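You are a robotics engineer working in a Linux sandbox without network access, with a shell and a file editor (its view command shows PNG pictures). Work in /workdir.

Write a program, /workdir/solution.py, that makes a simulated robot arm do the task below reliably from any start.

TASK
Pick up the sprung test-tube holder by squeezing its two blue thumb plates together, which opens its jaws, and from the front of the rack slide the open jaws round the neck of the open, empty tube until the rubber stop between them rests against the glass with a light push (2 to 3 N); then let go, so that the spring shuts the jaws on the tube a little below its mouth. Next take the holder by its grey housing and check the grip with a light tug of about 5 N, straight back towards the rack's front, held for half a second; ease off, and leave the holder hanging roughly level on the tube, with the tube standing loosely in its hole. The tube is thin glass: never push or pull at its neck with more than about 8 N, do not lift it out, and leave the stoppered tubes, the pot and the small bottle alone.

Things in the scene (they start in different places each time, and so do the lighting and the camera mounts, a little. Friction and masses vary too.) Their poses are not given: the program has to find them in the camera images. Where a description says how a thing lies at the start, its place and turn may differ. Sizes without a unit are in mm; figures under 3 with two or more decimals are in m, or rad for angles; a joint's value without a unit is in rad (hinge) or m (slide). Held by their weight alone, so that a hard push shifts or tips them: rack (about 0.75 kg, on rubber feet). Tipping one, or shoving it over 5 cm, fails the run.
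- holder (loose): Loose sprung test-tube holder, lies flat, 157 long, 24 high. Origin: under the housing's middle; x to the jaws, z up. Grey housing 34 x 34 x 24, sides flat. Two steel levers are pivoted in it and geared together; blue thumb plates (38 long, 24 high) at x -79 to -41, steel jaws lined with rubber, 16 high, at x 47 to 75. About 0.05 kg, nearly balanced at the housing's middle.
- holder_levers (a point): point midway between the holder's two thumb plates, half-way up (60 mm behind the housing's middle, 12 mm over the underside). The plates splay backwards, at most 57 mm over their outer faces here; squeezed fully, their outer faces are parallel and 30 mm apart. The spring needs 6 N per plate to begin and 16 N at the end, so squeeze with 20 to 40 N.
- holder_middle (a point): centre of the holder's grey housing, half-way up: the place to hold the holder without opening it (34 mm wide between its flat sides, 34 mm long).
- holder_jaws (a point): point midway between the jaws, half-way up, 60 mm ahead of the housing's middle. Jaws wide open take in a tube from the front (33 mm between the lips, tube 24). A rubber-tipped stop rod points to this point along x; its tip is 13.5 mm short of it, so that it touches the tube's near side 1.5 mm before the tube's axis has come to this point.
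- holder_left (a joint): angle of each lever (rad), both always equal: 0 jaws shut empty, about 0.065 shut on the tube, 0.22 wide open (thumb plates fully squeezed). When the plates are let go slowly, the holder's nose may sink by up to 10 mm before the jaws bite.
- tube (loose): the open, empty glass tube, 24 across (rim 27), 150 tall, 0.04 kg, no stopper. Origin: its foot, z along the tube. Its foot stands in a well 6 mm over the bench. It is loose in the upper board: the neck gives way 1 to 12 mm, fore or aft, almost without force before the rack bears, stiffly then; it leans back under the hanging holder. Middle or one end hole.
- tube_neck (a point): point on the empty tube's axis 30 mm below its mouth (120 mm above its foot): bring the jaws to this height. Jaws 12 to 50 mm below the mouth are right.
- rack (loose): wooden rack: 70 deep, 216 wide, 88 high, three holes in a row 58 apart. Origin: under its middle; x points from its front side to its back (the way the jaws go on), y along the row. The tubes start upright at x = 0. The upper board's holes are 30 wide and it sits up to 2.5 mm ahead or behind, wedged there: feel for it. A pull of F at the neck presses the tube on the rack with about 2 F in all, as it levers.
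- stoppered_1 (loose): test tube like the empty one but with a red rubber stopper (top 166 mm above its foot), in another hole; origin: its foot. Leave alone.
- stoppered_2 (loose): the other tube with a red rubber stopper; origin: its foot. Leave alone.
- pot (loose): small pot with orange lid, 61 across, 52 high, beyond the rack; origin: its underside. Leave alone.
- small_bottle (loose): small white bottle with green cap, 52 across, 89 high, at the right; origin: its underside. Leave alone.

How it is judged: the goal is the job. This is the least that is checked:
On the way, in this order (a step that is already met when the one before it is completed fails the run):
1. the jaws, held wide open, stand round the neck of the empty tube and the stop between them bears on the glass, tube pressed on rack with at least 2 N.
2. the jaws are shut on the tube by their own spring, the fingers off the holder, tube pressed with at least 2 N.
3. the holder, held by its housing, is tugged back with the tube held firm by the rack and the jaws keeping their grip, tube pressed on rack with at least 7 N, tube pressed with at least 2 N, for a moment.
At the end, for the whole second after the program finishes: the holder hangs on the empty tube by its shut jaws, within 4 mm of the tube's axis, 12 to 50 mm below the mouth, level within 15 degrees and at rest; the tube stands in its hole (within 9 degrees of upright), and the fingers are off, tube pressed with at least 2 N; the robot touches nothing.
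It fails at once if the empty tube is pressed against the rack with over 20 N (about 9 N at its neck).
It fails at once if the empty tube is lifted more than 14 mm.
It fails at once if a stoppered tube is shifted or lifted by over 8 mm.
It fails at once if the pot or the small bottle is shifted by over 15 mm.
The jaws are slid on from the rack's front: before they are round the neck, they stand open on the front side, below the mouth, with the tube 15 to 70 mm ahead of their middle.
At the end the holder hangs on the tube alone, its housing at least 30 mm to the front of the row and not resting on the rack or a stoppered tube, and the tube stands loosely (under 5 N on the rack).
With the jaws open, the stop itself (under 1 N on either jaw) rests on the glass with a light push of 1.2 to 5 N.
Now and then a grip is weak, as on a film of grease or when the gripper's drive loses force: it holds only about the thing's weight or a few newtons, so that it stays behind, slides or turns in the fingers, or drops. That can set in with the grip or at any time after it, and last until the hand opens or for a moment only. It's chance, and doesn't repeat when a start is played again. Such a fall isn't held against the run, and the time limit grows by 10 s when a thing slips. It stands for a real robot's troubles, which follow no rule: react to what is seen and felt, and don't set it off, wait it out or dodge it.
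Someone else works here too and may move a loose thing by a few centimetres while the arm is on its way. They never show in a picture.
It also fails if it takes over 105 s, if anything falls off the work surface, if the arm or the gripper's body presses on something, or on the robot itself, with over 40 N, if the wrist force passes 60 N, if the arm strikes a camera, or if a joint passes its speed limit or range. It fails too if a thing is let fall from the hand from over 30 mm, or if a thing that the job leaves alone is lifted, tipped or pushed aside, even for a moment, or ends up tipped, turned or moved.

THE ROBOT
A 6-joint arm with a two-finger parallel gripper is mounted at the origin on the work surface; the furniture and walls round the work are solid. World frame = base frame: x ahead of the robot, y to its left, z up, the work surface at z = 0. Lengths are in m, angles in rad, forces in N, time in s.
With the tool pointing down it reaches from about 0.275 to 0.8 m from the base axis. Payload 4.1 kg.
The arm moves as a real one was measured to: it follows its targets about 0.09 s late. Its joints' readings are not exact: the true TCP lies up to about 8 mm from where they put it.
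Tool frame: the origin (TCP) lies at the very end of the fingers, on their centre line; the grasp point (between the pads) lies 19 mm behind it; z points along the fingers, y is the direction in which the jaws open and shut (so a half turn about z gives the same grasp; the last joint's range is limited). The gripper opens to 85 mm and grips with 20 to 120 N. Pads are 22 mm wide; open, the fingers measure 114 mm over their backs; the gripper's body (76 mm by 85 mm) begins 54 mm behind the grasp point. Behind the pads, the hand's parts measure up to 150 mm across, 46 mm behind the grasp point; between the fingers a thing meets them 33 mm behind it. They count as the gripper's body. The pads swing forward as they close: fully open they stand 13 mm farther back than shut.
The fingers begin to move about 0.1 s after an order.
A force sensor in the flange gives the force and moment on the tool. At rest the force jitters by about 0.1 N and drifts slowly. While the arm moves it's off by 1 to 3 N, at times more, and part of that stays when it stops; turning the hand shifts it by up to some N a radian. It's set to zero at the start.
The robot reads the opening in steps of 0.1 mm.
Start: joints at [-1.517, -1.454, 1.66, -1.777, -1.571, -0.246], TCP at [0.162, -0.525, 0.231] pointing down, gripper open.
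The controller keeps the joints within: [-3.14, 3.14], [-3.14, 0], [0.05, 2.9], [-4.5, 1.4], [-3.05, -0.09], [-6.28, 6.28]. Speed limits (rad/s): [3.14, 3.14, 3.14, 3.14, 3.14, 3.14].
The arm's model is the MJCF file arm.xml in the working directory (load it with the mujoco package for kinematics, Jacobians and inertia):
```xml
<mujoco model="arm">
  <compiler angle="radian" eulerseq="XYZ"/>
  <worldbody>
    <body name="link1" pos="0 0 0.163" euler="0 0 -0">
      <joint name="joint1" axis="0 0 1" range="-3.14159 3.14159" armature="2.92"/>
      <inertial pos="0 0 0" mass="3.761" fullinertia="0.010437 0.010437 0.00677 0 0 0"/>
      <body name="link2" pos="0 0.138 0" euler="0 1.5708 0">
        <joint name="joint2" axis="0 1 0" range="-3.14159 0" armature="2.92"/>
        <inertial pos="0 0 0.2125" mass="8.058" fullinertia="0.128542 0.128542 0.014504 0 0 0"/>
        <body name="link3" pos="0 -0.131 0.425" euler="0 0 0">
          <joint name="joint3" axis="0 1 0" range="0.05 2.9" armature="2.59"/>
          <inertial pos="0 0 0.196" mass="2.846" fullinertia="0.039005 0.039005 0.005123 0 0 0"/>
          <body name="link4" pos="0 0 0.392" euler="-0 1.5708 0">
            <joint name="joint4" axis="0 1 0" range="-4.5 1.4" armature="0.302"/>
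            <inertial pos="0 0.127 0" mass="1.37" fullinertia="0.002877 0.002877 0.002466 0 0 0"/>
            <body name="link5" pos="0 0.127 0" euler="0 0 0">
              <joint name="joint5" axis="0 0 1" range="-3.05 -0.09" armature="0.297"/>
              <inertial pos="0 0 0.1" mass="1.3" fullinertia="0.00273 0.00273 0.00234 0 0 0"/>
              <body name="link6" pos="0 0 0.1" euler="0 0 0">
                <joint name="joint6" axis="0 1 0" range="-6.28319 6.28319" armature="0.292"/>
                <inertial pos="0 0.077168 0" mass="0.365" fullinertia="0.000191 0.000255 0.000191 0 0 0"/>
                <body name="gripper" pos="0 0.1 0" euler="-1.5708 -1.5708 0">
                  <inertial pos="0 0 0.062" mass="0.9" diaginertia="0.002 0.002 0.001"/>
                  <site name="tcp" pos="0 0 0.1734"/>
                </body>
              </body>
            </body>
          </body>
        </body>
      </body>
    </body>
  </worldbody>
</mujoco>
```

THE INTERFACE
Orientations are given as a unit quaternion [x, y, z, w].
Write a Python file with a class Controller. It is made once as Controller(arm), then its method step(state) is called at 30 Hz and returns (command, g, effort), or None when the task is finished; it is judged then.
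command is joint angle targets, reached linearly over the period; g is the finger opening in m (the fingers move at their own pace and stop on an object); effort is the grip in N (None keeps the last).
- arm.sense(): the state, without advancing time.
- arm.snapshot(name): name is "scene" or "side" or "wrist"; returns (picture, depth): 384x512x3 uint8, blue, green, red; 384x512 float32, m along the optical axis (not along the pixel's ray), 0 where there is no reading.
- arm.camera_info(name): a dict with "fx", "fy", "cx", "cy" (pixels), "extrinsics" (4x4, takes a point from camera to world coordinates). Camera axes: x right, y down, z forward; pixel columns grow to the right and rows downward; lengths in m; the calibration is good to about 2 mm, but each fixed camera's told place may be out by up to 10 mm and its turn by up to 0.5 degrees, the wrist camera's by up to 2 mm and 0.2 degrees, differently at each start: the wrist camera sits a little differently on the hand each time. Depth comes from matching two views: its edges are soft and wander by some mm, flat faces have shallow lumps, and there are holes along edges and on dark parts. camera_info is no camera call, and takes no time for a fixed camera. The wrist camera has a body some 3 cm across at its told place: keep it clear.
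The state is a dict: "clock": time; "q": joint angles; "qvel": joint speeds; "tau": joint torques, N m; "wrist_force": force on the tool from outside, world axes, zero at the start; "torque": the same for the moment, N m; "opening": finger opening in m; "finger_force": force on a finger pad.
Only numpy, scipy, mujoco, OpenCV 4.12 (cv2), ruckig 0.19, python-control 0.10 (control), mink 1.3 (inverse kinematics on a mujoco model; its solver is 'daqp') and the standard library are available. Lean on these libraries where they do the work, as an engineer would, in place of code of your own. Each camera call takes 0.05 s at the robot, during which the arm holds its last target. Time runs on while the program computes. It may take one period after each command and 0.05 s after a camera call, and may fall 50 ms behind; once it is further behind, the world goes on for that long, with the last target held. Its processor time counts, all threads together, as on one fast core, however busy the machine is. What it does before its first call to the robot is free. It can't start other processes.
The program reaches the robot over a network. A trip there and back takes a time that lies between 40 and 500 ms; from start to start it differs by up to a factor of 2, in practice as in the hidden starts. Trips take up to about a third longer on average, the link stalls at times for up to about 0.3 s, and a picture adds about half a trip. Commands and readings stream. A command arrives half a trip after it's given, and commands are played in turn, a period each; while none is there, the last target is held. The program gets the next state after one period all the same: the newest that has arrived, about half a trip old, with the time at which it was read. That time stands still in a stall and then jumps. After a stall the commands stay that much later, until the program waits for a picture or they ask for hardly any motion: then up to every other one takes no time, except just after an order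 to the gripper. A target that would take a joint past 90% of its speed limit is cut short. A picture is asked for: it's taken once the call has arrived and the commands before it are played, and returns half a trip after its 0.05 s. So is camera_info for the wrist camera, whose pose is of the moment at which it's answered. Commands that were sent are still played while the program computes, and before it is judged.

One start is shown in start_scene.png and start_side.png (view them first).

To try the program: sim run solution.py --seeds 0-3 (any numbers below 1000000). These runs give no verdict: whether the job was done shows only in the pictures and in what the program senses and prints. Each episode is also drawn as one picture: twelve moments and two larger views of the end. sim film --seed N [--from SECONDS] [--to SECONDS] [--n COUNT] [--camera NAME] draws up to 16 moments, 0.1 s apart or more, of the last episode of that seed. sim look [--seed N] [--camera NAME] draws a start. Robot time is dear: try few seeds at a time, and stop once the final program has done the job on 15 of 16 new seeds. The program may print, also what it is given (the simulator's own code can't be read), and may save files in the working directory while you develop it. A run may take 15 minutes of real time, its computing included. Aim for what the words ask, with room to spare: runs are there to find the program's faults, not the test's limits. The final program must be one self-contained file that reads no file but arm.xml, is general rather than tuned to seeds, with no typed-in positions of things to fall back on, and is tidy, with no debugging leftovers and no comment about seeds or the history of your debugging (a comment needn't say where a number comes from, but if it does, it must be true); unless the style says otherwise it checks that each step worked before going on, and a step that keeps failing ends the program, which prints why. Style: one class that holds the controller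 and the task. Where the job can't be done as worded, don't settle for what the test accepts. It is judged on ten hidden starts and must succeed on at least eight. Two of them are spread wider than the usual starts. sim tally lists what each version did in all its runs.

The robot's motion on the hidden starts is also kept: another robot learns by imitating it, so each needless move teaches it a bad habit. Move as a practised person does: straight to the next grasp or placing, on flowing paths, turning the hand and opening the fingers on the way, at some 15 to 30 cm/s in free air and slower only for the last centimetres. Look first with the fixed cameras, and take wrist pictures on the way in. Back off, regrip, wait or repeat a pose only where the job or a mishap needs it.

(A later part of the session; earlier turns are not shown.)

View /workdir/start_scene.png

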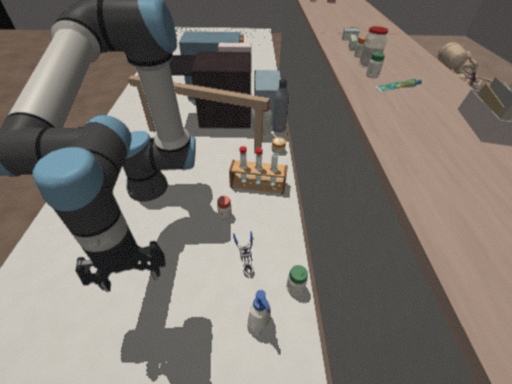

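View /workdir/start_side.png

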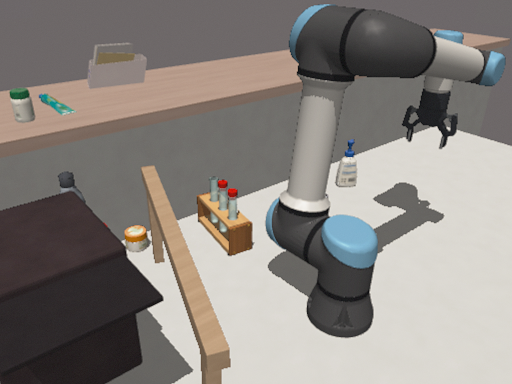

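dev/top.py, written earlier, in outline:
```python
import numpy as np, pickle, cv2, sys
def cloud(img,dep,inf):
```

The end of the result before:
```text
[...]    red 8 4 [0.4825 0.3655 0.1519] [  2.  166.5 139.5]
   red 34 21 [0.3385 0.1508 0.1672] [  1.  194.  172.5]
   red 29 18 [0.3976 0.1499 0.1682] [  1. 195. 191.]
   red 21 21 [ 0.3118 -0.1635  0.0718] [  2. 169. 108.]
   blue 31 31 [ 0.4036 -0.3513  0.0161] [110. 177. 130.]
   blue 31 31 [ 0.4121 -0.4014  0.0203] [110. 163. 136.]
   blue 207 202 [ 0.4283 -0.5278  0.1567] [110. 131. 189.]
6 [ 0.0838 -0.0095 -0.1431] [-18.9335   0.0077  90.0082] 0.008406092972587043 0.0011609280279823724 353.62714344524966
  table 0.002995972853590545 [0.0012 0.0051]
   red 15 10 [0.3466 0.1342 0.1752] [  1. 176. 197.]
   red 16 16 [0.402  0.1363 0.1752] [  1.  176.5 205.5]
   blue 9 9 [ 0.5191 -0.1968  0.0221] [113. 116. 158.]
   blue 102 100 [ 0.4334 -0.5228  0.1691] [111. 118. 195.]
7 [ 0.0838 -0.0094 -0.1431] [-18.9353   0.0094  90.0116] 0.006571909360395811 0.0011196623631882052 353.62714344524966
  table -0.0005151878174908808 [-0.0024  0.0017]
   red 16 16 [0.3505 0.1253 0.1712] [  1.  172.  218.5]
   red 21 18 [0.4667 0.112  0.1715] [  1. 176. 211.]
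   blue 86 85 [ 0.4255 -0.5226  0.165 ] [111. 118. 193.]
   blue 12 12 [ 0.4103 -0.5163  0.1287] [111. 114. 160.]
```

```bash
cd /workdir; cat > dev/ex1.py <<'E'
import numpy as np, pickle, os, cv2, mujoco, mink
from scipy.spatial.transform import Rotation as Rot
DT=1/30
def cloud(dep,inf,T):
    v,u=np.mgrid[:384,:512]
    P=np.stack([(u-inf['cx'])/inf['fx']*dep,(v-inf['cy'])/inf['fy']*dep,dep],-1)
    return P@T[:3,:3].T+T[:3,3]
def rot(yaw,tilt): return Rot.from_euler('ZYX',[yaw,-tilt,np.pi]).as_matrix()
class Controller:
    def __init__(s, arm):
        s.arm=arm;s.m=mujoco.MjModel.from_xml_path('arm.xml');s.c=mink.Configuration(s.m)
        s.task=mink.FrameTask('tcp','site',1.,1.);s.st=arm.sense();s.q=s.st['q'].copy();s.g=.085;s.eff=35
        s.gen=s.run();s.log=[];s.pics=[]
        s.c.update(s.q);T=s.c.get_transform_frame_to_world('tcp','site').as_matrix()
        s.pose=np.r_[T[:3,3],np.arctan2(T[1,0],T[0,0]),0]
    def step(s,st):
        s.st=st
        try: next(s.gen)
        except StopIteration:
            i=0
            while os.path.exists(f'data/e{i}.pkl'): i+=1
            pickle.dump((s.log,s.pics),open(f'data/e{i}.pkl','wb'));return None
        s.log.append((st,s.q.copy(),s.pose.copy(),s.g))
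        return s.q,s.g,s.eff
    def set(s,p):
        s.pose=p;s.task.set_target(mink.SE3.from_rotation_and_translation(mink.SO3.from_matrix(rot(p[3],p[4])),p[:3]))
        for _ in range(3): s.c.integrate_inplace(mink.solve_ik(s.c,[s.task],1.,'daqp',1e-9),1.)
        s.q=s.c.q.copy()
    def go(s,p,T):
        p0=s.pose.copy();p=np.array(p);n=int(T*30)
        for i in range(1,n+1):
            u=i/n;s.set(p0+(p-p0)*(10*u**3-15*u**4+6*u**5));yield
    def wait(s,T):
        for i in range(int(T*30)): yield
    def pic(s):
        yield from s.wait(.3)
        im=s.arm.snapshot('wrist');s.pics.append(im+(s.arm.camera_info('wrist'),s.pose.copy()))
        return s.pics[-1]
    def run(s):
        img,dep=s.arm.snapshot('scene');inf=s.arm.camera_info('scene');P=cloud(dep,inf,inf['extrinsics'])
        f=img.astype(float);b,g,r=f[...,0],f[...,1],f[...,2]
        box=(dep>0)&(P[...,0]>.25)&(P[...,0]<.58)&(P[...,1]>-.47)&(P[...,1]<.2)
        bl=box&(b-r>35)&(P[...,2]<.04);m=P[bl].mean(0)
        dk=box&(g<.5*np.median(g[box]))&(P[...,2]<.04)&(np.linalg.norm(P-m,axis=-1)<.14)&(abs(b-r)<15)
        d=P[dk].mean(0)-m;yaw=np.arctan2(d[1],d[0]);yaw=(yaw+np.pi)%(2*np.pi)-np.pi
        red=box&(r>2*g)&(r>80)&(P[...,2]>.14);rk=P[red].mean(0);print(m,yaw,rk)
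        for tilt,h in ((0,.15),(.35,.15),(.35,.08),(0,.08),(.0,.045),(.35,.045)):
            yield from s.go([m[0],m[1],h,yaw,tilt],3 if (tilt,h)==(0,.15) else 1)
            yield from s.pic()
        yield from s.go([m[0],m[1],.2,yaw,.35],1)
        for tilt,dy,h in ((.7,.19,.19),(.52,.17,.2),(.35,.08,.22),(.35,.17,.15)):
            yield from s.go([rk[0],rk[1]-dy,h,np.pi/2,tilt],3 if tilt==.7 else 1)
            yield from s.pic()
        for v in (.02,.005,.002,.04):
            yield from s.wait(1)
            for sg in (-1,1):
                for i in range(30): s.set(s.pose+[0,sg*v*DT,0,0,0]);yield
                yield from s.wait(.7)
        s.g=.03
        yield from s.wait(1.5);yield from s.pic()
E
sim run dev/ex1.py --seeds 3; cat > dev/sh.py <<'E'
import pickle,sys,cv2,numpy as np
from top import cloud
log,pics=pickle.load(open(sys.argv[1],'rb'))
ims=[p[0] for p in pics]
hs=[cv2.applyColorMap(np.clip(cloud(*p[:3])[...,2]/(.04 if i<6 else .18)*255,0,255).astype(np.uint8),cv2.COLORMAP_TURBO)*(p[1]>0)[...,None] for i,p in enumerate(pics)]
for nm,L in (('a',ims),('b',hs)):
    while len(L)%4: L.append(L[0]*0)
    cv2.imwrite(f'pics/{nm}.png',np.vstack([np.hstack(L[i:i+4]) for i in range(0,len(L),4)]))
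E
python dev/sh.py data/e0.pkl
```

View /workdir/pics/a.png

View /workdir/pics/b.png

```text
seed 3: ran (45.69 s)
  peaks (forces smoothed over 0.04 s; joint_speed as a share of its limit): {'wrist_N': 1.38, 'joint_speed': 0.41}; upsets: ['holder was moved 25 mm at 2.1 s']
  printed:
    [ 0.38412748 -0.25350196  0.0098136 ] 1.454298738121505 [0.39250307 0.02049566 0.16203112]
seed 3 drawn, picture: /workdir/pics/film_9_3.png
1 run
```

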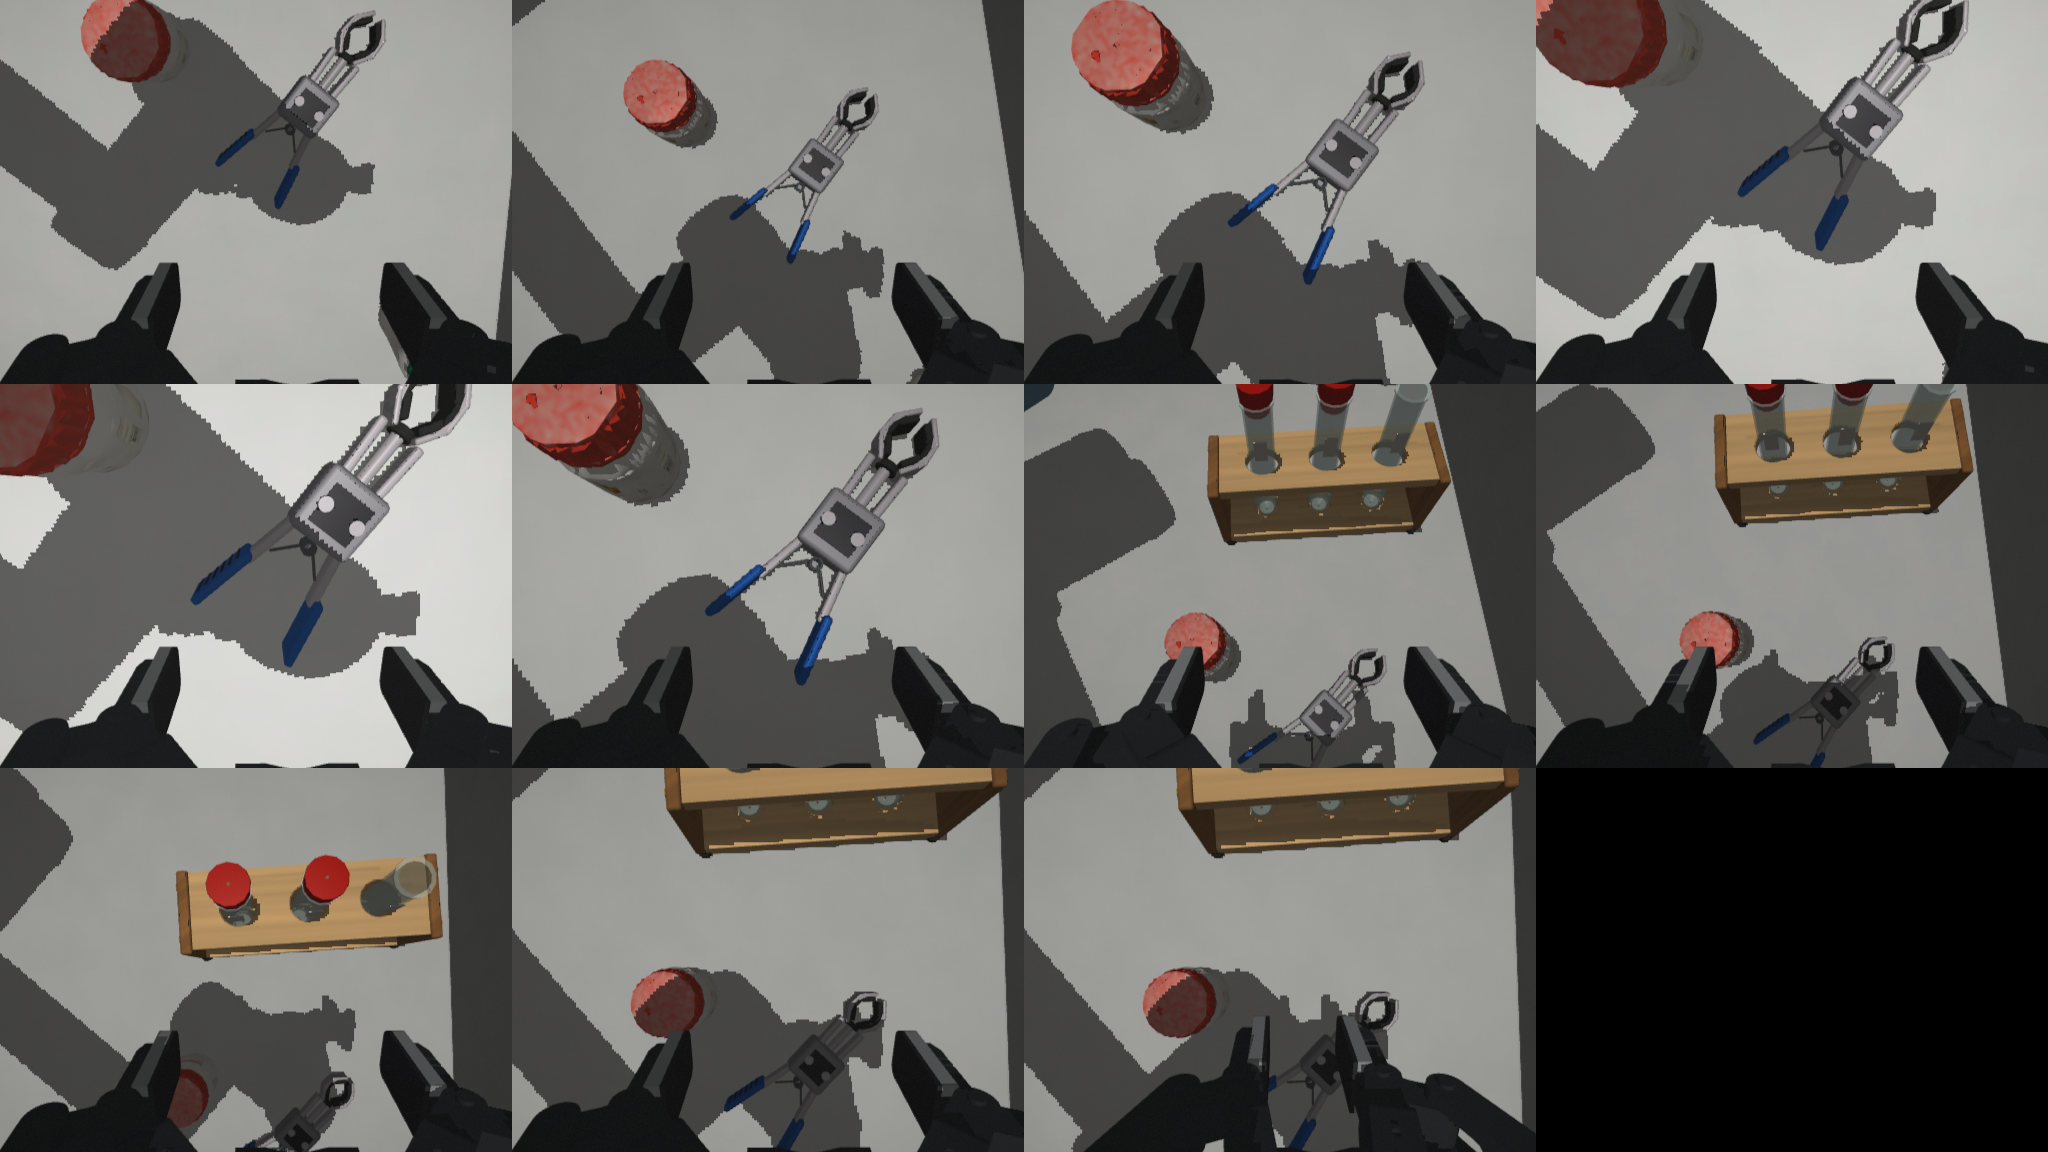

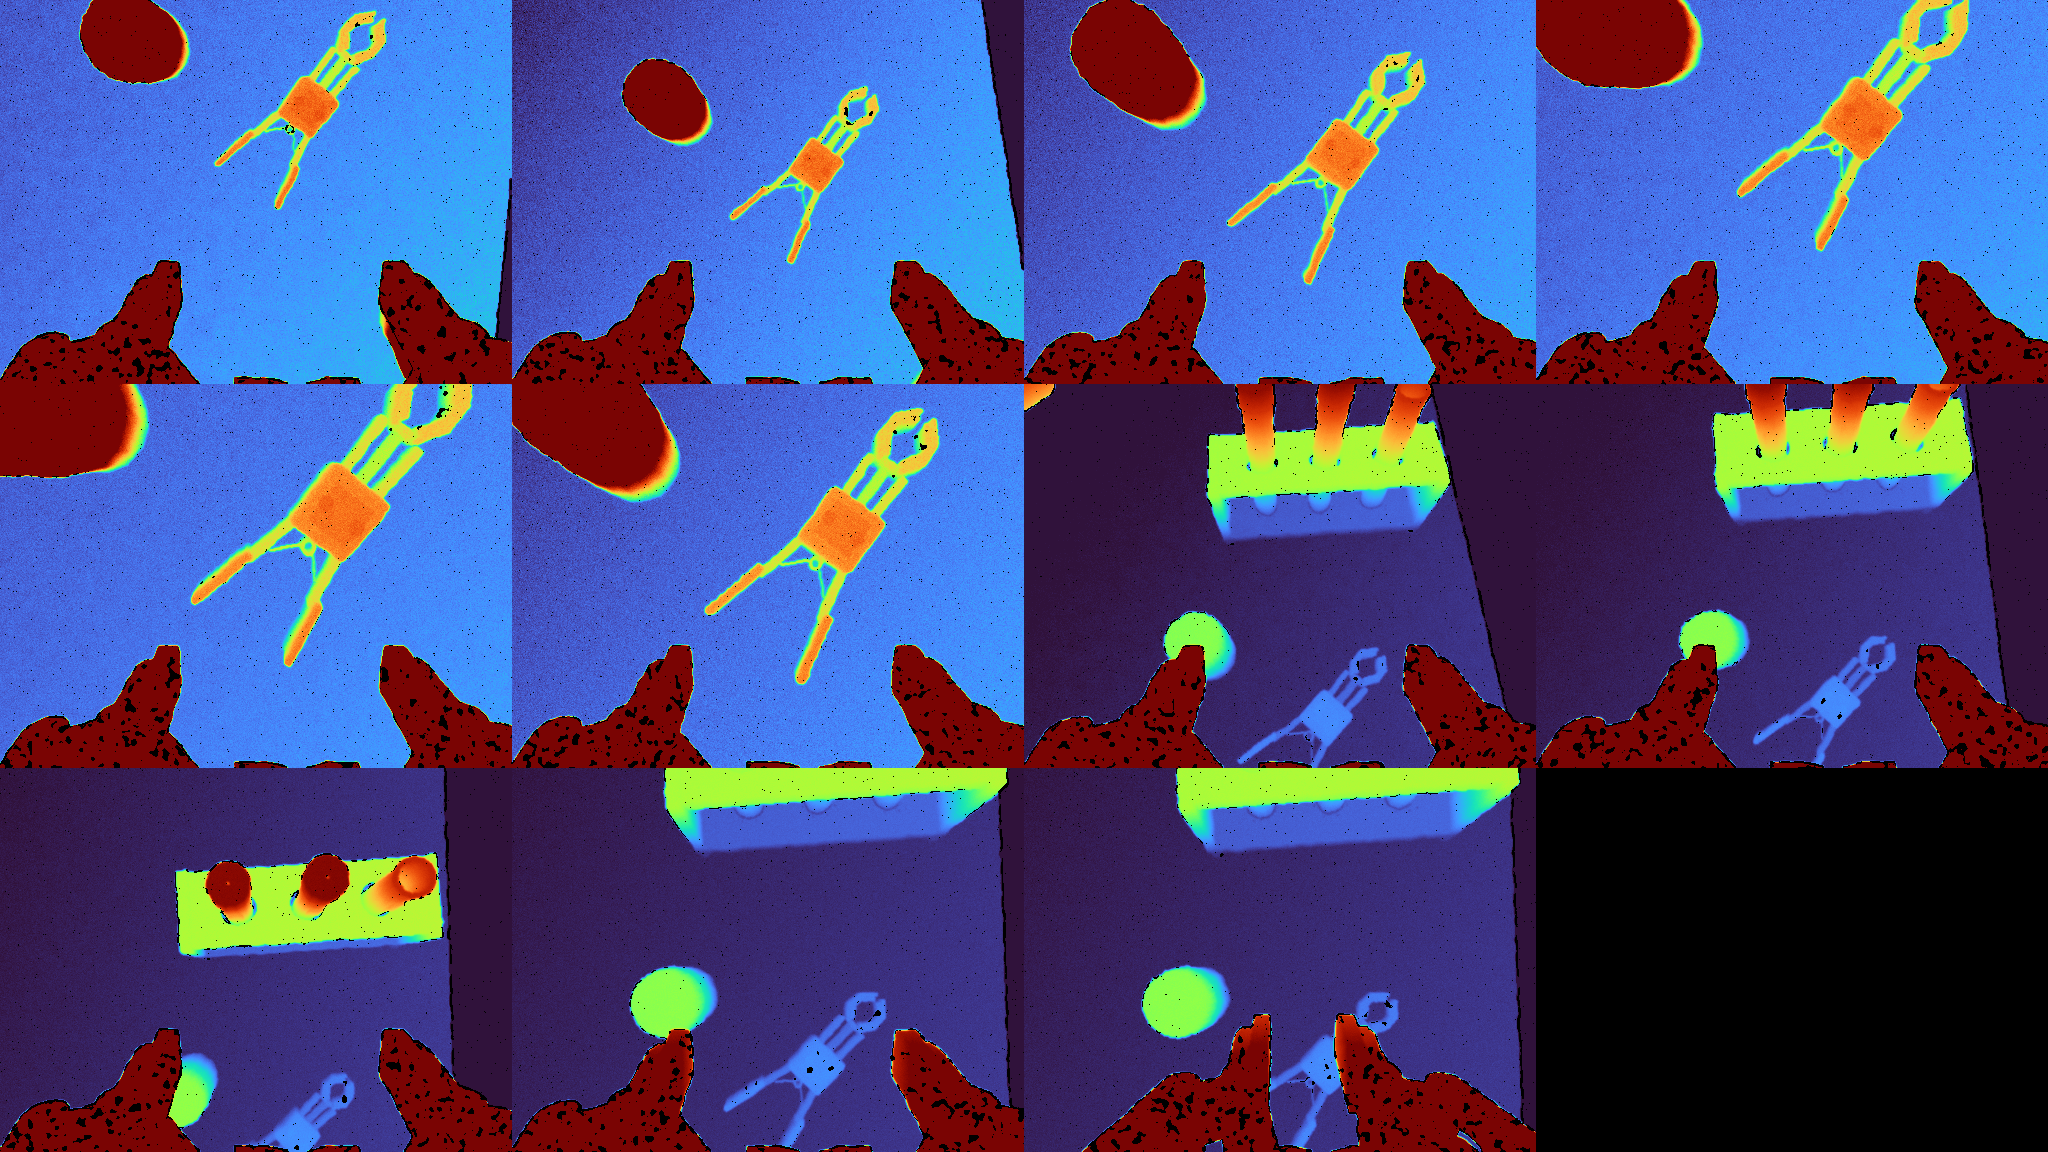

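```bash
cd /workdir; python -c "import matplotlib; print(matplotlib.__version__)"; cat > dev/an2.py <<'E'
import pickle,sys,cv2,numpy as np,mujoco
from top import cloud
np.set_printoptions(precision=4,suppress=True,linewidth=160)
log,pics=pickle.load(open('data/e0.pkl','rb'))
outs=[]
for i,p in enumerate(pics):
    P=cloud(*p[:3]);m=(p[1]>0)&(abs(P[...,2]-.005)<.012);Q=P[m];c=p[3][:2]
    for _ in range(4):
        A=np.c_[Q[:,:2]-c,np.ones(len(Q))];w=np.linalg.lstsq(A,Q[:,2],rcond=None)[0];r=Q[:,2]-A@w;Q=Q[abs(r)<2.5*r.std()]
    H=P[...,2]-(P[...,:2]-c)@w[:2]-w[2]
    h=(p[1]>0)&(H>.02)&(H<.03);h=cv2.erode(h.astype(np.uint8),np.ones((13,13)))>0
    rk=(p[1]>0)&(H>.08)&(H<.095)&(P[...,1]>-.05)
    print(i,p[3],w,r.std(),P[h].mean(0) if h.any() else 0,np.median(H[h]) if h.any() else 0,np.median(H[rk]) if rk.any() else 0)
    if i in(2,5):
        mk=(p[1]>0)&(H>.004)&(H<.04);o=P[h].mean(0)[:2]
        bl=mk&(p[0][...,0].astype(int)-p[0][...,2]>25);d=o-P[bl].mean(0)[:2]
        q=P[mk&(np.linalg.norm(P[...,:2]-o,axis=-1)<.085)][:,:2]-o; 
        j=P[mk&(H>.017)&((P[...,:2]-o)@d/np.linalg.norm(d)>.04)&(np.linalg.norm(P[...,:2]-o,axis=-1)<.085)][:,:2].mean(0)-o
        d=j/np.linalg.norm(j);R=np.array([d,[-d[1],d[0]]]);print(np.arctan2(d[1],d[0]))
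        im=np.zeros((600,1200,3),np.uint8);im2=im.copy();xy=(P[mk][:,:2]-o)@R.T;k=np.argsort(H[mk])
        col=cv2.applyColorMap((H[mk]/.03*255).clip(0,255).astype(np.uint8)[:,None],cv2.COLORMAP_TURBO)[:,0]
        cc=p[0][mk]
        for a in k:
            u=(int(600+xy[a,0]*6000),int(300-xy[a,1]*6000));cv2.circle(im,u,2,col[a].tolist(),-1);cv2.circle(im2,u,2,cc[a].tolist(),-1)
        for x in range(0,1200,60): cv2.line(im,(x,0),(x,600),(90,90,90));cv2.line(im,(0,x),(1200,x),(90,90,90))
        outs.append(np.hstack([im,im2]))
cv2.imwrite('pics/a.png',np.vstack(outs))
m=mujoco.MjModel.from_xml_path('arm.xml');D=mujoco.MjData(m)
def fk(q): D.qpos[:]=q;mujoco.mj_kinematics(m,D);return D.site_xpos[0].copy()
for st,q,pose,g in log[-600::4]:
    print('%.2f'%st['clock'],(fk(st['q'])-pose[:3])*1000,'%.1f'%(pose[1]*1000),st['wrist_force'].round(2),st['opening'],g)
E
python dev/an2.py
```

View /workdir/pics/a.png

```text
3.11.2
0 [ 0.3841 -0.2535  0.15    1.4543  0.    ] [ 0.0093 -0.0081  0.0068] 0.0006562334727758264 [ 0.4208 -0.197   0.0316] 0.02490650665800047 0
1 [ 0.3841 -0.2535  0.15    1.4543  0.35  ] [ 0.0134 -0.0102  0.0064] 0.0006771073192784518 [ 0.4208 -0.2005  0.0313] 0.024865114570409918 0
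2 [ 0.3841 -0.2535  0.08    1.4543  0.35  ] [ 0.0134 -0.0101  0.006 ] 0.0006331235997559021 [ 0.4194 -0.2016  0.0307] 0.024800642184896644 0
0.839310636393495
3 [ 0.3841 -0.2535  0.08    1.4543  0.    ] [ 0.0093 -0.0081  0.0064] 0.000606589918285063 [ 0.4195 -0.1969  0.0311] 0.024908688069742287 0
4 [ 0.3841 -0.2535  0.045   1.4543  0.    ] [ 0.0093 -0.0081  0.0061] 0.0005876877000891504 [ 0.4203 -0.1981  0.0308] 0.024744202063830573 0
5 [ 0.3841 -0.2535  0.045   1.4543  0.35  ] [ 0.0134 -0.0102  0.0057] 0.000620883644625084 [ 0.4172 -0.201   0.0305] 0.024842666234263035 0
0.8069827387369377
6 [ 0.3925 -0.1695  0.19    1.5708  0.7   ] [ 0.0182 -0.0094  0.0055] 0.0007077582139141352 [ 0.4209 -0.2021  0.0312] 0.024855187157378576 0.0880022122437476
7 [ 0.3925 -0.1495  0.2     1.5708  0.52  ] [ 0.0167 -0.0086  0.006 ] 0.000722580292362354 [ 0.4235 -0.1997  0.0315] 0.02452987732874079 0.08802171287801236
8 [ 0.3925 -0.0595  0.22    1.5708  0.35  ] [ 0.0158 -0.0061  0.0065] 0.0007384078809340105 [ 0.4224 -0.1923  0.0329] 0.025187187803687686 0.08807899786477622
9 [ 0.3925 -0.1495  0.15    1.5708  0.35  ] [ 0.0148 -0.008   0.0062] 0.0006825556884786985 [ 0.4194 -0.1986  0.0321] 0.025000856131408136 0.08792600497838347
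10 [ 0.3925 -0.1495  0.15    1.5708  0.35  ] [ 0.0148 -0.0079  0.0062] 0.0006805745816881759 [ 0.4157 -0.1926  0.0315] 0.02470416017811634 0.0879021378111512
23.09 [ 0.1425 52.2545 40.7818] -138.5 [-3.81 -1.47 -0.99] 0.08497199999999999 0.085
23.20 [ 0.1086 44.4322 34.6204] -147.8 [-2.61 -4.77 -1.62] 0.08497199999999999 0.085
23.32 [ 0.1112 29.3391 22.8998] -149.5 [-2.62 -3.29 -0.45] 0.08497199999999999 0.085
23.48 [-0.0157  9.5605  7.3572] -149.5 [-3.14 -2.24 -1.34] 0.08497199999999999 0.085
23.55 [-0.0566  4.5008  3.382 ] -149.5 [-2.63 -2.92 -0.56] 0.08497199999999999 0.085
24.32 [-0.0096 -0.0125 -0.011 ] -149.5 [-3.53 -2.19 -0.42] 0.08497199999999999 0.085
24.47 [-0.0094  0.0075  0.0063] -149.5 [-3.37 -2.41  0.03] 0.08497199999999999 0.085
24.60 [-0.0034  0.0065 -0.0131] -149.5 [-3.31 -2.22 -0.38] 0.08497199999999999 0.085
24.73 [-0.0117  0.0063 -0.0103] -149.5 [-3.3  -2.18 -0.41] 0.08497199999999999 0.085
24.82 [0.0001 0.0016 0.0157] -149.5 [-3.53 -2.21 -0.2 ] 0.08497199999999999 0.085
24.99 [-0.0032 -0.0101 -0.0008] -149.5 [-3.67 -2.07 -0.63] 0.08497199999999999 0.085
25.08 [ 0.0054 -0.0015  0.0091] -149.5 [-3.57 -2.12 -0.4 ] 0.08497199999999999 0.085
25.23 [-0.0012  0.6495 -0.0009] -150.2 [-3.28 -2.36 -0.55] 0.08497199999999999 0.085
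25.40 [-0.0127  3.3262 -0.0165] -152.8 [-3.53 -2.15 -0.47] 0.08497199999999999 0.085
25.49 [ 0.0016  6.0028 -0.0089] -155.5 [-3.3  -2.15 -0.49] 0.08497199999999999 0.085
25.66 [-0.0056  6.8798  0.0129] -158.2 [-3.07 -2.09 -0.19] 0.08497199999999999 0.085
25.78 [0.0036 7.1324 0.009 ] -160.8 [-3.35 -2.15 -0.2 ] 0.08497199999999999 0.085
25.90 [-0.0054  7.444  -0.0171] -163.5 [-3.2  -2.64 -0.29] 0.08497199999999999 0.085
26.01 [-0.003   7.9333 -0.0104] -166.2 [-3.27 -2.02 -1.53] 0.08497199999999999 0.085
26.17 [-0.004   7.4427  0.0086] -168.8 [-2.78 -1.98 -0.49] 0.08497199999999999 0.085
26.31 [-0.0009  5.2802 -0.0013] -169.5 [-2.91 -2.57 -0.97] 0.08497199999999999 0.085
26.43 [0.0189 3.168  0.0131] -169.5 [-3.06 -2.66 -0.69] 0.08497199999999999 0.085
26.54 [-0.0028  0.9374  0.0039] -169.5 [-3.34 -2.15 -0.73] 0.08497199999999999 0.085
26.71 [ 0.0016 -0.002  -0.0135] -169.5 [-2.91 -2.31 -0.64] 0.08497199999999999 0.085
26.86 [ 0.0103 -0.0147  0.0137] -169.5 [-3.45 -2.34 -0.82] 0.08497199999999999 0.085
26.99 [-0.0063 -1.338  -0.015 ] -168.2 [-3.   -2.37 -0.56] 0.08497199999999999 0.085
27.13 [-0.014  -4.0076 -0.0066] -165.5 [-3.34 -2.54 -0.67] 0.08497199999999999 0.085
27.24 [ 0.0123 -6.4539 -0.0099] -162.8 [-3.33 -2.54 -0.85] 0.08497199999999999 0.085
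27.38 [-0.0015 -7.2279 -0.0055] -160.2 [-3.18 -2.51 -0.51] 0.08497199999999999 0.085
27.52 [-0.0019 -7.2878 -0.0093] -157.5 [-3.62 -2.74 -1.68] 0.08497199999999999 0.085
27.64 [-0.0023 -7.4558  0.0007] -154.8 [-3.48 -3.   -0.9 ] 0.08497199999999999 0.085
27.77 [-0.0029 -7.4441 -0.0042] -152.2 [-3.59 -3.6  -0.55] 0.08497199999999999 0.085
27.91 [ 0.0052 -7.4584  0.0137] -149.5 [-3.06 -2.94 -0.84] 0.08497199999999999 0.085
28.07 [ 0.0029 -4.2742 -0.0058] -149.5 [-3.38 -3.24 -0.92] 0.08497199999999999 0.085
28.18 [-0.006  -1.9396  0.0021] -149.5 [-2.88 -3.1  -1.18] 0.08497199999999999 0.085
28.29 [-0.0114 -0.2401  0.0119] -149.5 [-3.15 -2.87 -0.56] 0.08497199999999999 0.085
28.46 [0.0112 0.0053 0.0095] -149.5 [-3.06 -2.95 -0.74] 0.08497199999999999 0.085
28.57 [ 0.0029  0.01   -0.0007] -149.5 [-2.91 -3.04 -0.85] 0.08497199999999999 0.085
28.72 [-0.0013 -0.0055  0.0042] -149.5 [-3.21 -3.04 -0.98] 0.08497199999999999 0.085
28.86 [-0.0053  0.0009  0.0066] -149.5 [-3.18 -3.28 -0.69] 0.08497199999999999 0.085
29.00 [0.007  0.0072 0.0165] -149.5 [-3.07 -2.85 -0.97] 0.08497199999999999 0.085
29.12 [-0.0024 -0.0043  0.0032] -149.5 [-3.18 -3.1  -0.87] 0.08497199999999999 0.085
29.22 [ 0.0067 -0.0011 -0.0002] -149.5 [-3.02 -3.1  -0.72] 0.08497199999999999 0.085
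29.40 [-0.0006  0.0091  0.0071] -149.5 [-3.09 -2.86 -0.65] 0.08497199999999999 0.085
29.48 [-0.0075 -0.0082  0.0018] -149.5 [-3.18 -2.93 -0.68] 0.08497199999999999 0.085
29.66 [ 0.0024  0.1666 -0.0037] -149.7 [-3.15 -3.01 -0.64] 0.08497199999999999 0.085
29.75 [0.0101 0.8399 0.009 ] -150.3 [-2.77 -3.04 -0.57] 0.08497199999999999 0.085
29.89 [-0.0043  1.5046 -0.0098] -151.0 [-3.14 -3.06 -0.66] 0.08497199999999999 0.085
30.07 [-0.0016  1.674   0.0055] -151.7 [-3.33 -3.05 -0.45] 0.08497199999999999 0.085
30.18 [-0.0032  1.8107  0.0015] -152.3 [-3.05 -2.94 -0.41] 0.08497199999999999 0.085
30.31 [-0.0091  1.8218 -0.004 ] -153.0 [-3.46 -3.07 -0.72] 0.08497199999999999 0.085
30.47 [ 0.0042  1.7011 -0.0084] -153.7 [-3.17 -3.23 -0.79] 0.08497199999999999 0.085
30.55 [0.0035 1.9419 0.0069] -154.3 [-3.08 -3.17 -1.05] 0.08497199999999999 0.085
30.66 [-0.0014  1.5604  0.0024] -154.5 [-3.39 -2.91 -0.49] 0.08497199999999999 0.085
30.82 [0.0182 0.7823 0.0151] -154.5 [-3.1  -2.34 -0.7 ] 0.08497199999999999 0.085
30.95 [-0.003   0.1483 -0.0091] -154.5 [-3.23 -2.32 -0.47] 0.08497199999999999 0.085
31.12 [0.0117 0.0092 0.0033] -154.5 [-3.51 -2.35 -0.64] 0.08497199999999999 0.085
31.27 [ 0.007   0.0116 -0.0114] -154.5 [-3.12 -2.4  -0.55] 0.08497199999999999 0.085
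31.39 [-0.0072 -0.3278 -0.0292] -154.2 [-3.6  -2.42 -0.56] 0.08497199999999999 0.085
31.53 [-0.0046 -0.9935 -0.0042] -153.5 [-3.32 -2.32 -0.3 ] 0.08497199999999999 0.085
31.66 [ 0.0262 -1.5139 -0.0009] -152.8 [-3.34 -2.25 -0.31] 0.08497199999999999 0.085
31.78 [-0.0027 -1.6792 -0.0028] -152.2 [-3.18 -2.48 -0.6 ] 0.08497199999999999 0.085
31.93 [ 0.0046 -1.6959  0.0053] -151.5 [-3.31 -2.55 -1.01] 0.08497199999999999 0.085
32.03 [ 0.006  -1.8431  0.0088] -150.8 [-3.13 -2.99 -0.32] 0.08497199999999999 0.085
32.14 [ 0.0028 -1.9538 -0.0063] -150.2 [-3.39 -2.88 -0.46] 0.08497199999999999 0.085
32.33 [ 0.0054 -1.6763  0.0154] -149.5 [-3.57 -2.77 -0.98] 0.08497199999999999 0.085
32.42 [-0.0062 -1.4024 -0.0082] -149.5 [-3.42 -2.87 -0.44] 0.08497199999999999 0.085
32.58 [ 0.0074 -0.6189  0.0006] -149.5 [-3.33 -3.08 -1.14] 0.08497199999999999 0.085
32.69 [-0.0045 -0.1177 -0.0021] -149.5 [-3.26 -2.98 -0.57] 0.08497199999999999 0.085
32.83 [ 0.0074 -0.0068 -0.0052] -149.5 [-3.59 -2.87 -0.73] 0.08497199999999999 0.085
32.98 [ 0.0144  0.0182 -0.0033] -149.5 [-3.5  -3.08 -0.72] 0.08497199999999999 0.085
33.13 [0.0098 0.0021 0.0086] -149.5 [-3.17 -2.77 -0.62] 0.08497199999999999 0.085
33.26 [0.0072 0.0032 0.0086] -149.5 [-3.57 -3.03 -0.35] 0.08497199999999999 0.085
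33.39 [-0.0146  0.0134 -0.0249] -149.5 [-3.5  -2.7  -0.42] 0.08497199999999999 0.085
33.51 [ 0.0176 -0.0106 -0.0069] -149.5 [-3.87 -2.89 -0.47] 0.08497199999999999 0.085
33.66 [ 0.0027  0.0131 -0.0039] -149.5 [-3.43 -2.85 -0.57] 0.08497199999999999 0.085
33.76 [ 0.0038 -0.0016  0.0051] -149.5 [-3.44 -3.   -0.49] 0.08497199999999999 0.085
33.92 [-0.0121 -0.003  -0.0027] -149.5 [-3.41 -2.86 -0.78] 0.08497199999999999 0.085
34.06 [-0.0076  0.0885 -0.0152] -149.6 [-3.46 -3.01 -0.63] 0.08497199999999999 0.085
34.19 [0.0071 0.3037 0.0159] -149.8 [-3.45 -2.94 -0.53] 0.08497199999999999 0.085
34.33 [0.0114 0.61   0.0054] -150.1 [-3.23 -2.93 -0.76] 0.08497199999999999 0.085
34.47 [-0.0068  0.6175  0.0052] -150.4 [-3.47 -2.76 -0.45] 0.08497199999999999 0.085
34.59 [-0.005   0.6581 -0.0082] -150.6 [-3.44 -2.88 -0.79] 0.08497199999999999 0.085
34.71 [-0.0046  0.6759  0.0018] -150.9 [-3.28 -2.72 -0.72] 0.08497199999999999 0.085
34.85 [0.0041 0.6939 0.009 ] -151.2 [-3.44 -2.82 -0.63] 0.08497199999999999 0.085
34.98 [ 0.0004  0.7044 -0.0087] -151.4 [-2.92 -2.78 -0.57] 0.08497199999999999 0.085
35.12 [0.0131 0.4787 0.0075] -151.5 [-3.54 -2.91 -0.37] 0.08497199999999999 0.085
35.27 [-0.0046  0.1751  0.0083] -151.5 [-3.38 -2.69 -0.79] 0.08497199999999999 0.085
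35.38 [ 0.0019  0.0194 -0.0069] -151.5 [-3.44 -2.83 -0.54] 0.08497199999999999 0.085
35.52 [ 0.0091  0.0073 -0.0005] -151.5 [-3.39 -2.7  -0.91] 0.08497199999999999 0.085
35.66 [-0.0112  0.0159 -0.0168] -151.5 [-3.37 -2.79 -0.55] 0.08497199999999999 0.085
35.76 [-0.004  -0.1179 -0.0014] -151.4 [-3.54 -2.64 -0.57] 0.08497199999999999 0.085
35.92 [-0.0023 -0.3962 -0.0025] -151.1 [-3.37 -2.73 -0.47] 0.08497199999999999 0.085
36.02 [-0.0115 -0.6436 -0.0127] -150.8 [-3.42 -2.93 -0.6 ] 0.08497199999999999 0.085
36.16 [ 0.0042 -0.7682 -0.    ] -150.6 [-3.45 -2.84 -0.48] 0.08497199999999999 0.085
36.33 [-0.001  -0.6791 -0.0172] -150.3 [-3.63 -2.5  -0.63] 0.08497199999999999 0.085
36.43 [ 0.0082 -0.7346  0.0084] -150.0 [-3.87 -2.6  -0.62] 0.08497199999999999 0.085
36.60 [-0.0017 -0.6174  0.0097] -149.8 [-3.56 -2.69 -0.66] 0.08497199999999999 0.085
36.71 [-0.002  -0.7724  0.0105] -149.5 [-3.2  -2.67 -0.53] 0.08497199999999999 0.085
36.84 [ 0.0058 -0.4277 -0.0053] -149.5 [-3.84 -2.6  -0.57] 0.08497199999999999 0.085
36.95 [ 0.0011 -0.2244  0.0053] -149.5 [-3.37 -2.76 -0.8 ] 0.08497199999999999 0.085
36.95 [ 0.0011 -0.2244  0.0053] -149.5 [-3.37 -2.76 -0.8 ] 0.08497199999999999 0.085
37.20 [-0.0018  0.0075 -0.003 ] -149.5 [-3.17 -2.44 -0.72] 0.08497199999999999 0.085
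37.39 [-0.002   0.0058  0.0062] -149.5 [-3.08 -2.55 -0.53] 0.08497199999999999 0.085
37.52 [ 0.0103  0.0083 -0.0002] -149.5 [-3.19 -2.63 -0.54] 0.08497199999999999 0.085
37.63 [ 0.0065 -0.0143 -0.    ] -149.5 [-3.58 -2.92 -0.61] 0.08497199999999999 0.085
37.79 [ 0.0024 -0.0097  0.0172] -149.5 [-3.38 -2.72 -0.47] 0.08497199999999999 0.085
37.92 [-0.0047 -0.0046 -0.0017] -149.5 [-3.35 -2.78 -0.52] 0.08497199999999999 0.085
38.06 [ 0.0024 -0.0001 -0.0037] -149.5 [-3.58 -2.68 -0.71] 0.08497199999999999 0.085
38.18 [-0.0091  0.012   0.0061] -149.5 [-3.3  -2.53 -0.51] 0.08497199999999999 0.085
38.33 [0.0115 0.0069 0.0041] -149.5 [-3.08 -2.73 -0.45] 0.08497199999999999 0.085
38.46 [0.0035 1.3358 0.008 ] -150.8 [-3.24 -2.49 -0.49] 0.08497199999999999 0.085
38.56 [-0.0077  6.6616 -0.0014] -156.2 [-3.13 -2.99 -0.67] 0.08497199999999999 0.085
38.71 [-0.0203 11.9505 -0.011 ] -161.5 [-3.25 -2.64 -0.73] 0.08497199999999999 0.085
38.85 [ 0.0061 13.8326  0.0235] -166.8 [-3.28 -2.67 -0.74] 0.08497199999999999 0.085
38.99 [ 0.0051 13.5571  0.0133] -172.2 [-3.49 -2.44 -0.28] 0.08497199999999999 0.085
39.12 [-0.0207 13.5407 -0.0056] -177.5 [-2.83 -2.27 -0.36] 0.08497199999999999 0.085
39.24 [ 0.0001 14.2214 -0.0069] -182.8 [-2.93 -2.4  -0.46] 0.08497199999999999 0.085
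39.38 [ 0.0087 13.8828  0.0101] -188.2 [-3.29 -1.85 -0.59] 0.08497199999999999 0.085
39.46 [-0.0053 12.2556 -0.0043] -189.5 [-3.32 -2.22 -0.79] 0.08497199999999999 0.085
39.65 [0.0022 5.2083 0.0037] -189.5 [-3.48 -1.61 -0.56] 0.08497199999999999 0.085
39.78 [ 0.0083  0.5753 -0.0036] -189.5 [-3.36 -3.09 -0.72] 0.08497199999999999 0.085
39.90 [-0.0158  0.008  -0.0211] -189.5 [-3.54 -2.48 -0.74] 0.08497199999999999 0.085
40.05 [-0.0004  0.004  -0.0149] -189.5 [-3.79 -2.38 -0.44] 0.08497199999999999 0.085
40.17 [ 0.0032 -2.6625 -0.0073] -186.8 [-3.74 -2.48 -0.5 ] 0.08497199999999999 0.085
40.32 [-0.     -7.9969  0.0112] -181.5 [-3.59 -2.12 -0.32] 0.08497199999999999 0.085
40.44 [  0.021  -13.1485  -0.0106] -176.2 [-3.32 -2.95 -0.63] 0.08497199999999999 0.085
40.56 [ -0.0064 -15.1695  -0.0295] -170.8 [-4.1  -3.37 -0.32] 0.08497199999999999 0.085
40.73 [ -0.009  -13.5561  -0.0191] -165.5 [-3.14 -3.18 -0.48] 0.08497199999999999 0.085
40.85 [ -0.0105 -14.2331  -0.0045] -160.2 [-3.42 -2.05  0.12] 0.08497199999999999 0.085
40.99 [  0.0003 -13.8787   0.0014] -154.8 [-2.99 -3.33 -0.23] 0.08497199999999999 0.085
41.10 [  0.0126 -14.9229   0.0222] -149.5 [-3.53 -2.98 -0.3 ] 0.08497199999999999 0.085
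41.27 [-0.0001 -8.548   0.0067] -149.5 [-2.97 -3.46 -0.37] 0.08497199999999999 0.085
41.38 [-0.0019 -4.2131 -0.0086] -149.5 [-2.94 -3.17 -0.38] 0.08497199999999999 0.085
41.52 [-0.005  -0.1818  0.0168] -149.5 [-3.83 -2.45 -0.59] 0.08497199999999999 0.085
41.65 [-0.0025  0.0045  0.0026] -149.5 [-3.36 -2.61 -0.66] 0.08497199999999999 0.085
41.76 [ 0.0074 -0.0038  0.0005] -149.5 [-3.71 -3.07 -0.59] 0.08497199999999999 0.085
41.92 [-0.0024 -0.0207  0.0072] -149.5 [-3.44 -2.68 -0.8 ] 0.08497199999999999 0.03
42.04 [-0.0003  0.0068 -0.01  ] -149.5 [-3.32 -2.89 -0.56] 0.08497199999999999 0.03
42.20 [ 0.0155 -0.0044  0.0135] -149.5 [-3.36 -2.8  -0.91] 0.082636 0.03
42.33 [-0.0051  0.0046 -0.0207] -149.5 [-3.43 -2.87 -0.87] 0.064678 0.03
42.45 [ 0.0007 -0.0079 -0.0044] -149.5 [-3.36 -2.92 -0.75] 0.047304 0.03
42.58 [-0.0084 -0.0023 -0.0016] -149.5 [-3.47 -2.9  -0.49] 0.030222 0.03
42.72 [-0.0049 -0.0015 -0.0054] -149.5 [-3.74 -2.7  -0.64] 0.02993 0.03
42.86 [-0.0074  0.0081  0.0028] -149.5 [-3.53 -2.67 -0.78] 0.02993 0.03
43.00 [ 0.0016 -0.0185  0.0075] -149.5 [-3.56 -2.85 -0.76] 0.02993 0.03
43.11 [-0.0018 -0.0059  0.0061] -149.5 [-3.45 -3.13 -0.78] 0.02993 0.03
43.22 [0.0126 0.0057 0.0046] -149.5 [-3.66 -2.95 -0.51] 0.02993 0.03
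43.38 [ 0.     -0.0022  0.    ] -149.5 [-3.53 -2.88 -0.68] 0.02993 0.03
43.52 [ 0.0013 -0.0123  0.0049] -149.5 [-3.42 -2.92 -0.47] 0.02993 0.03
```

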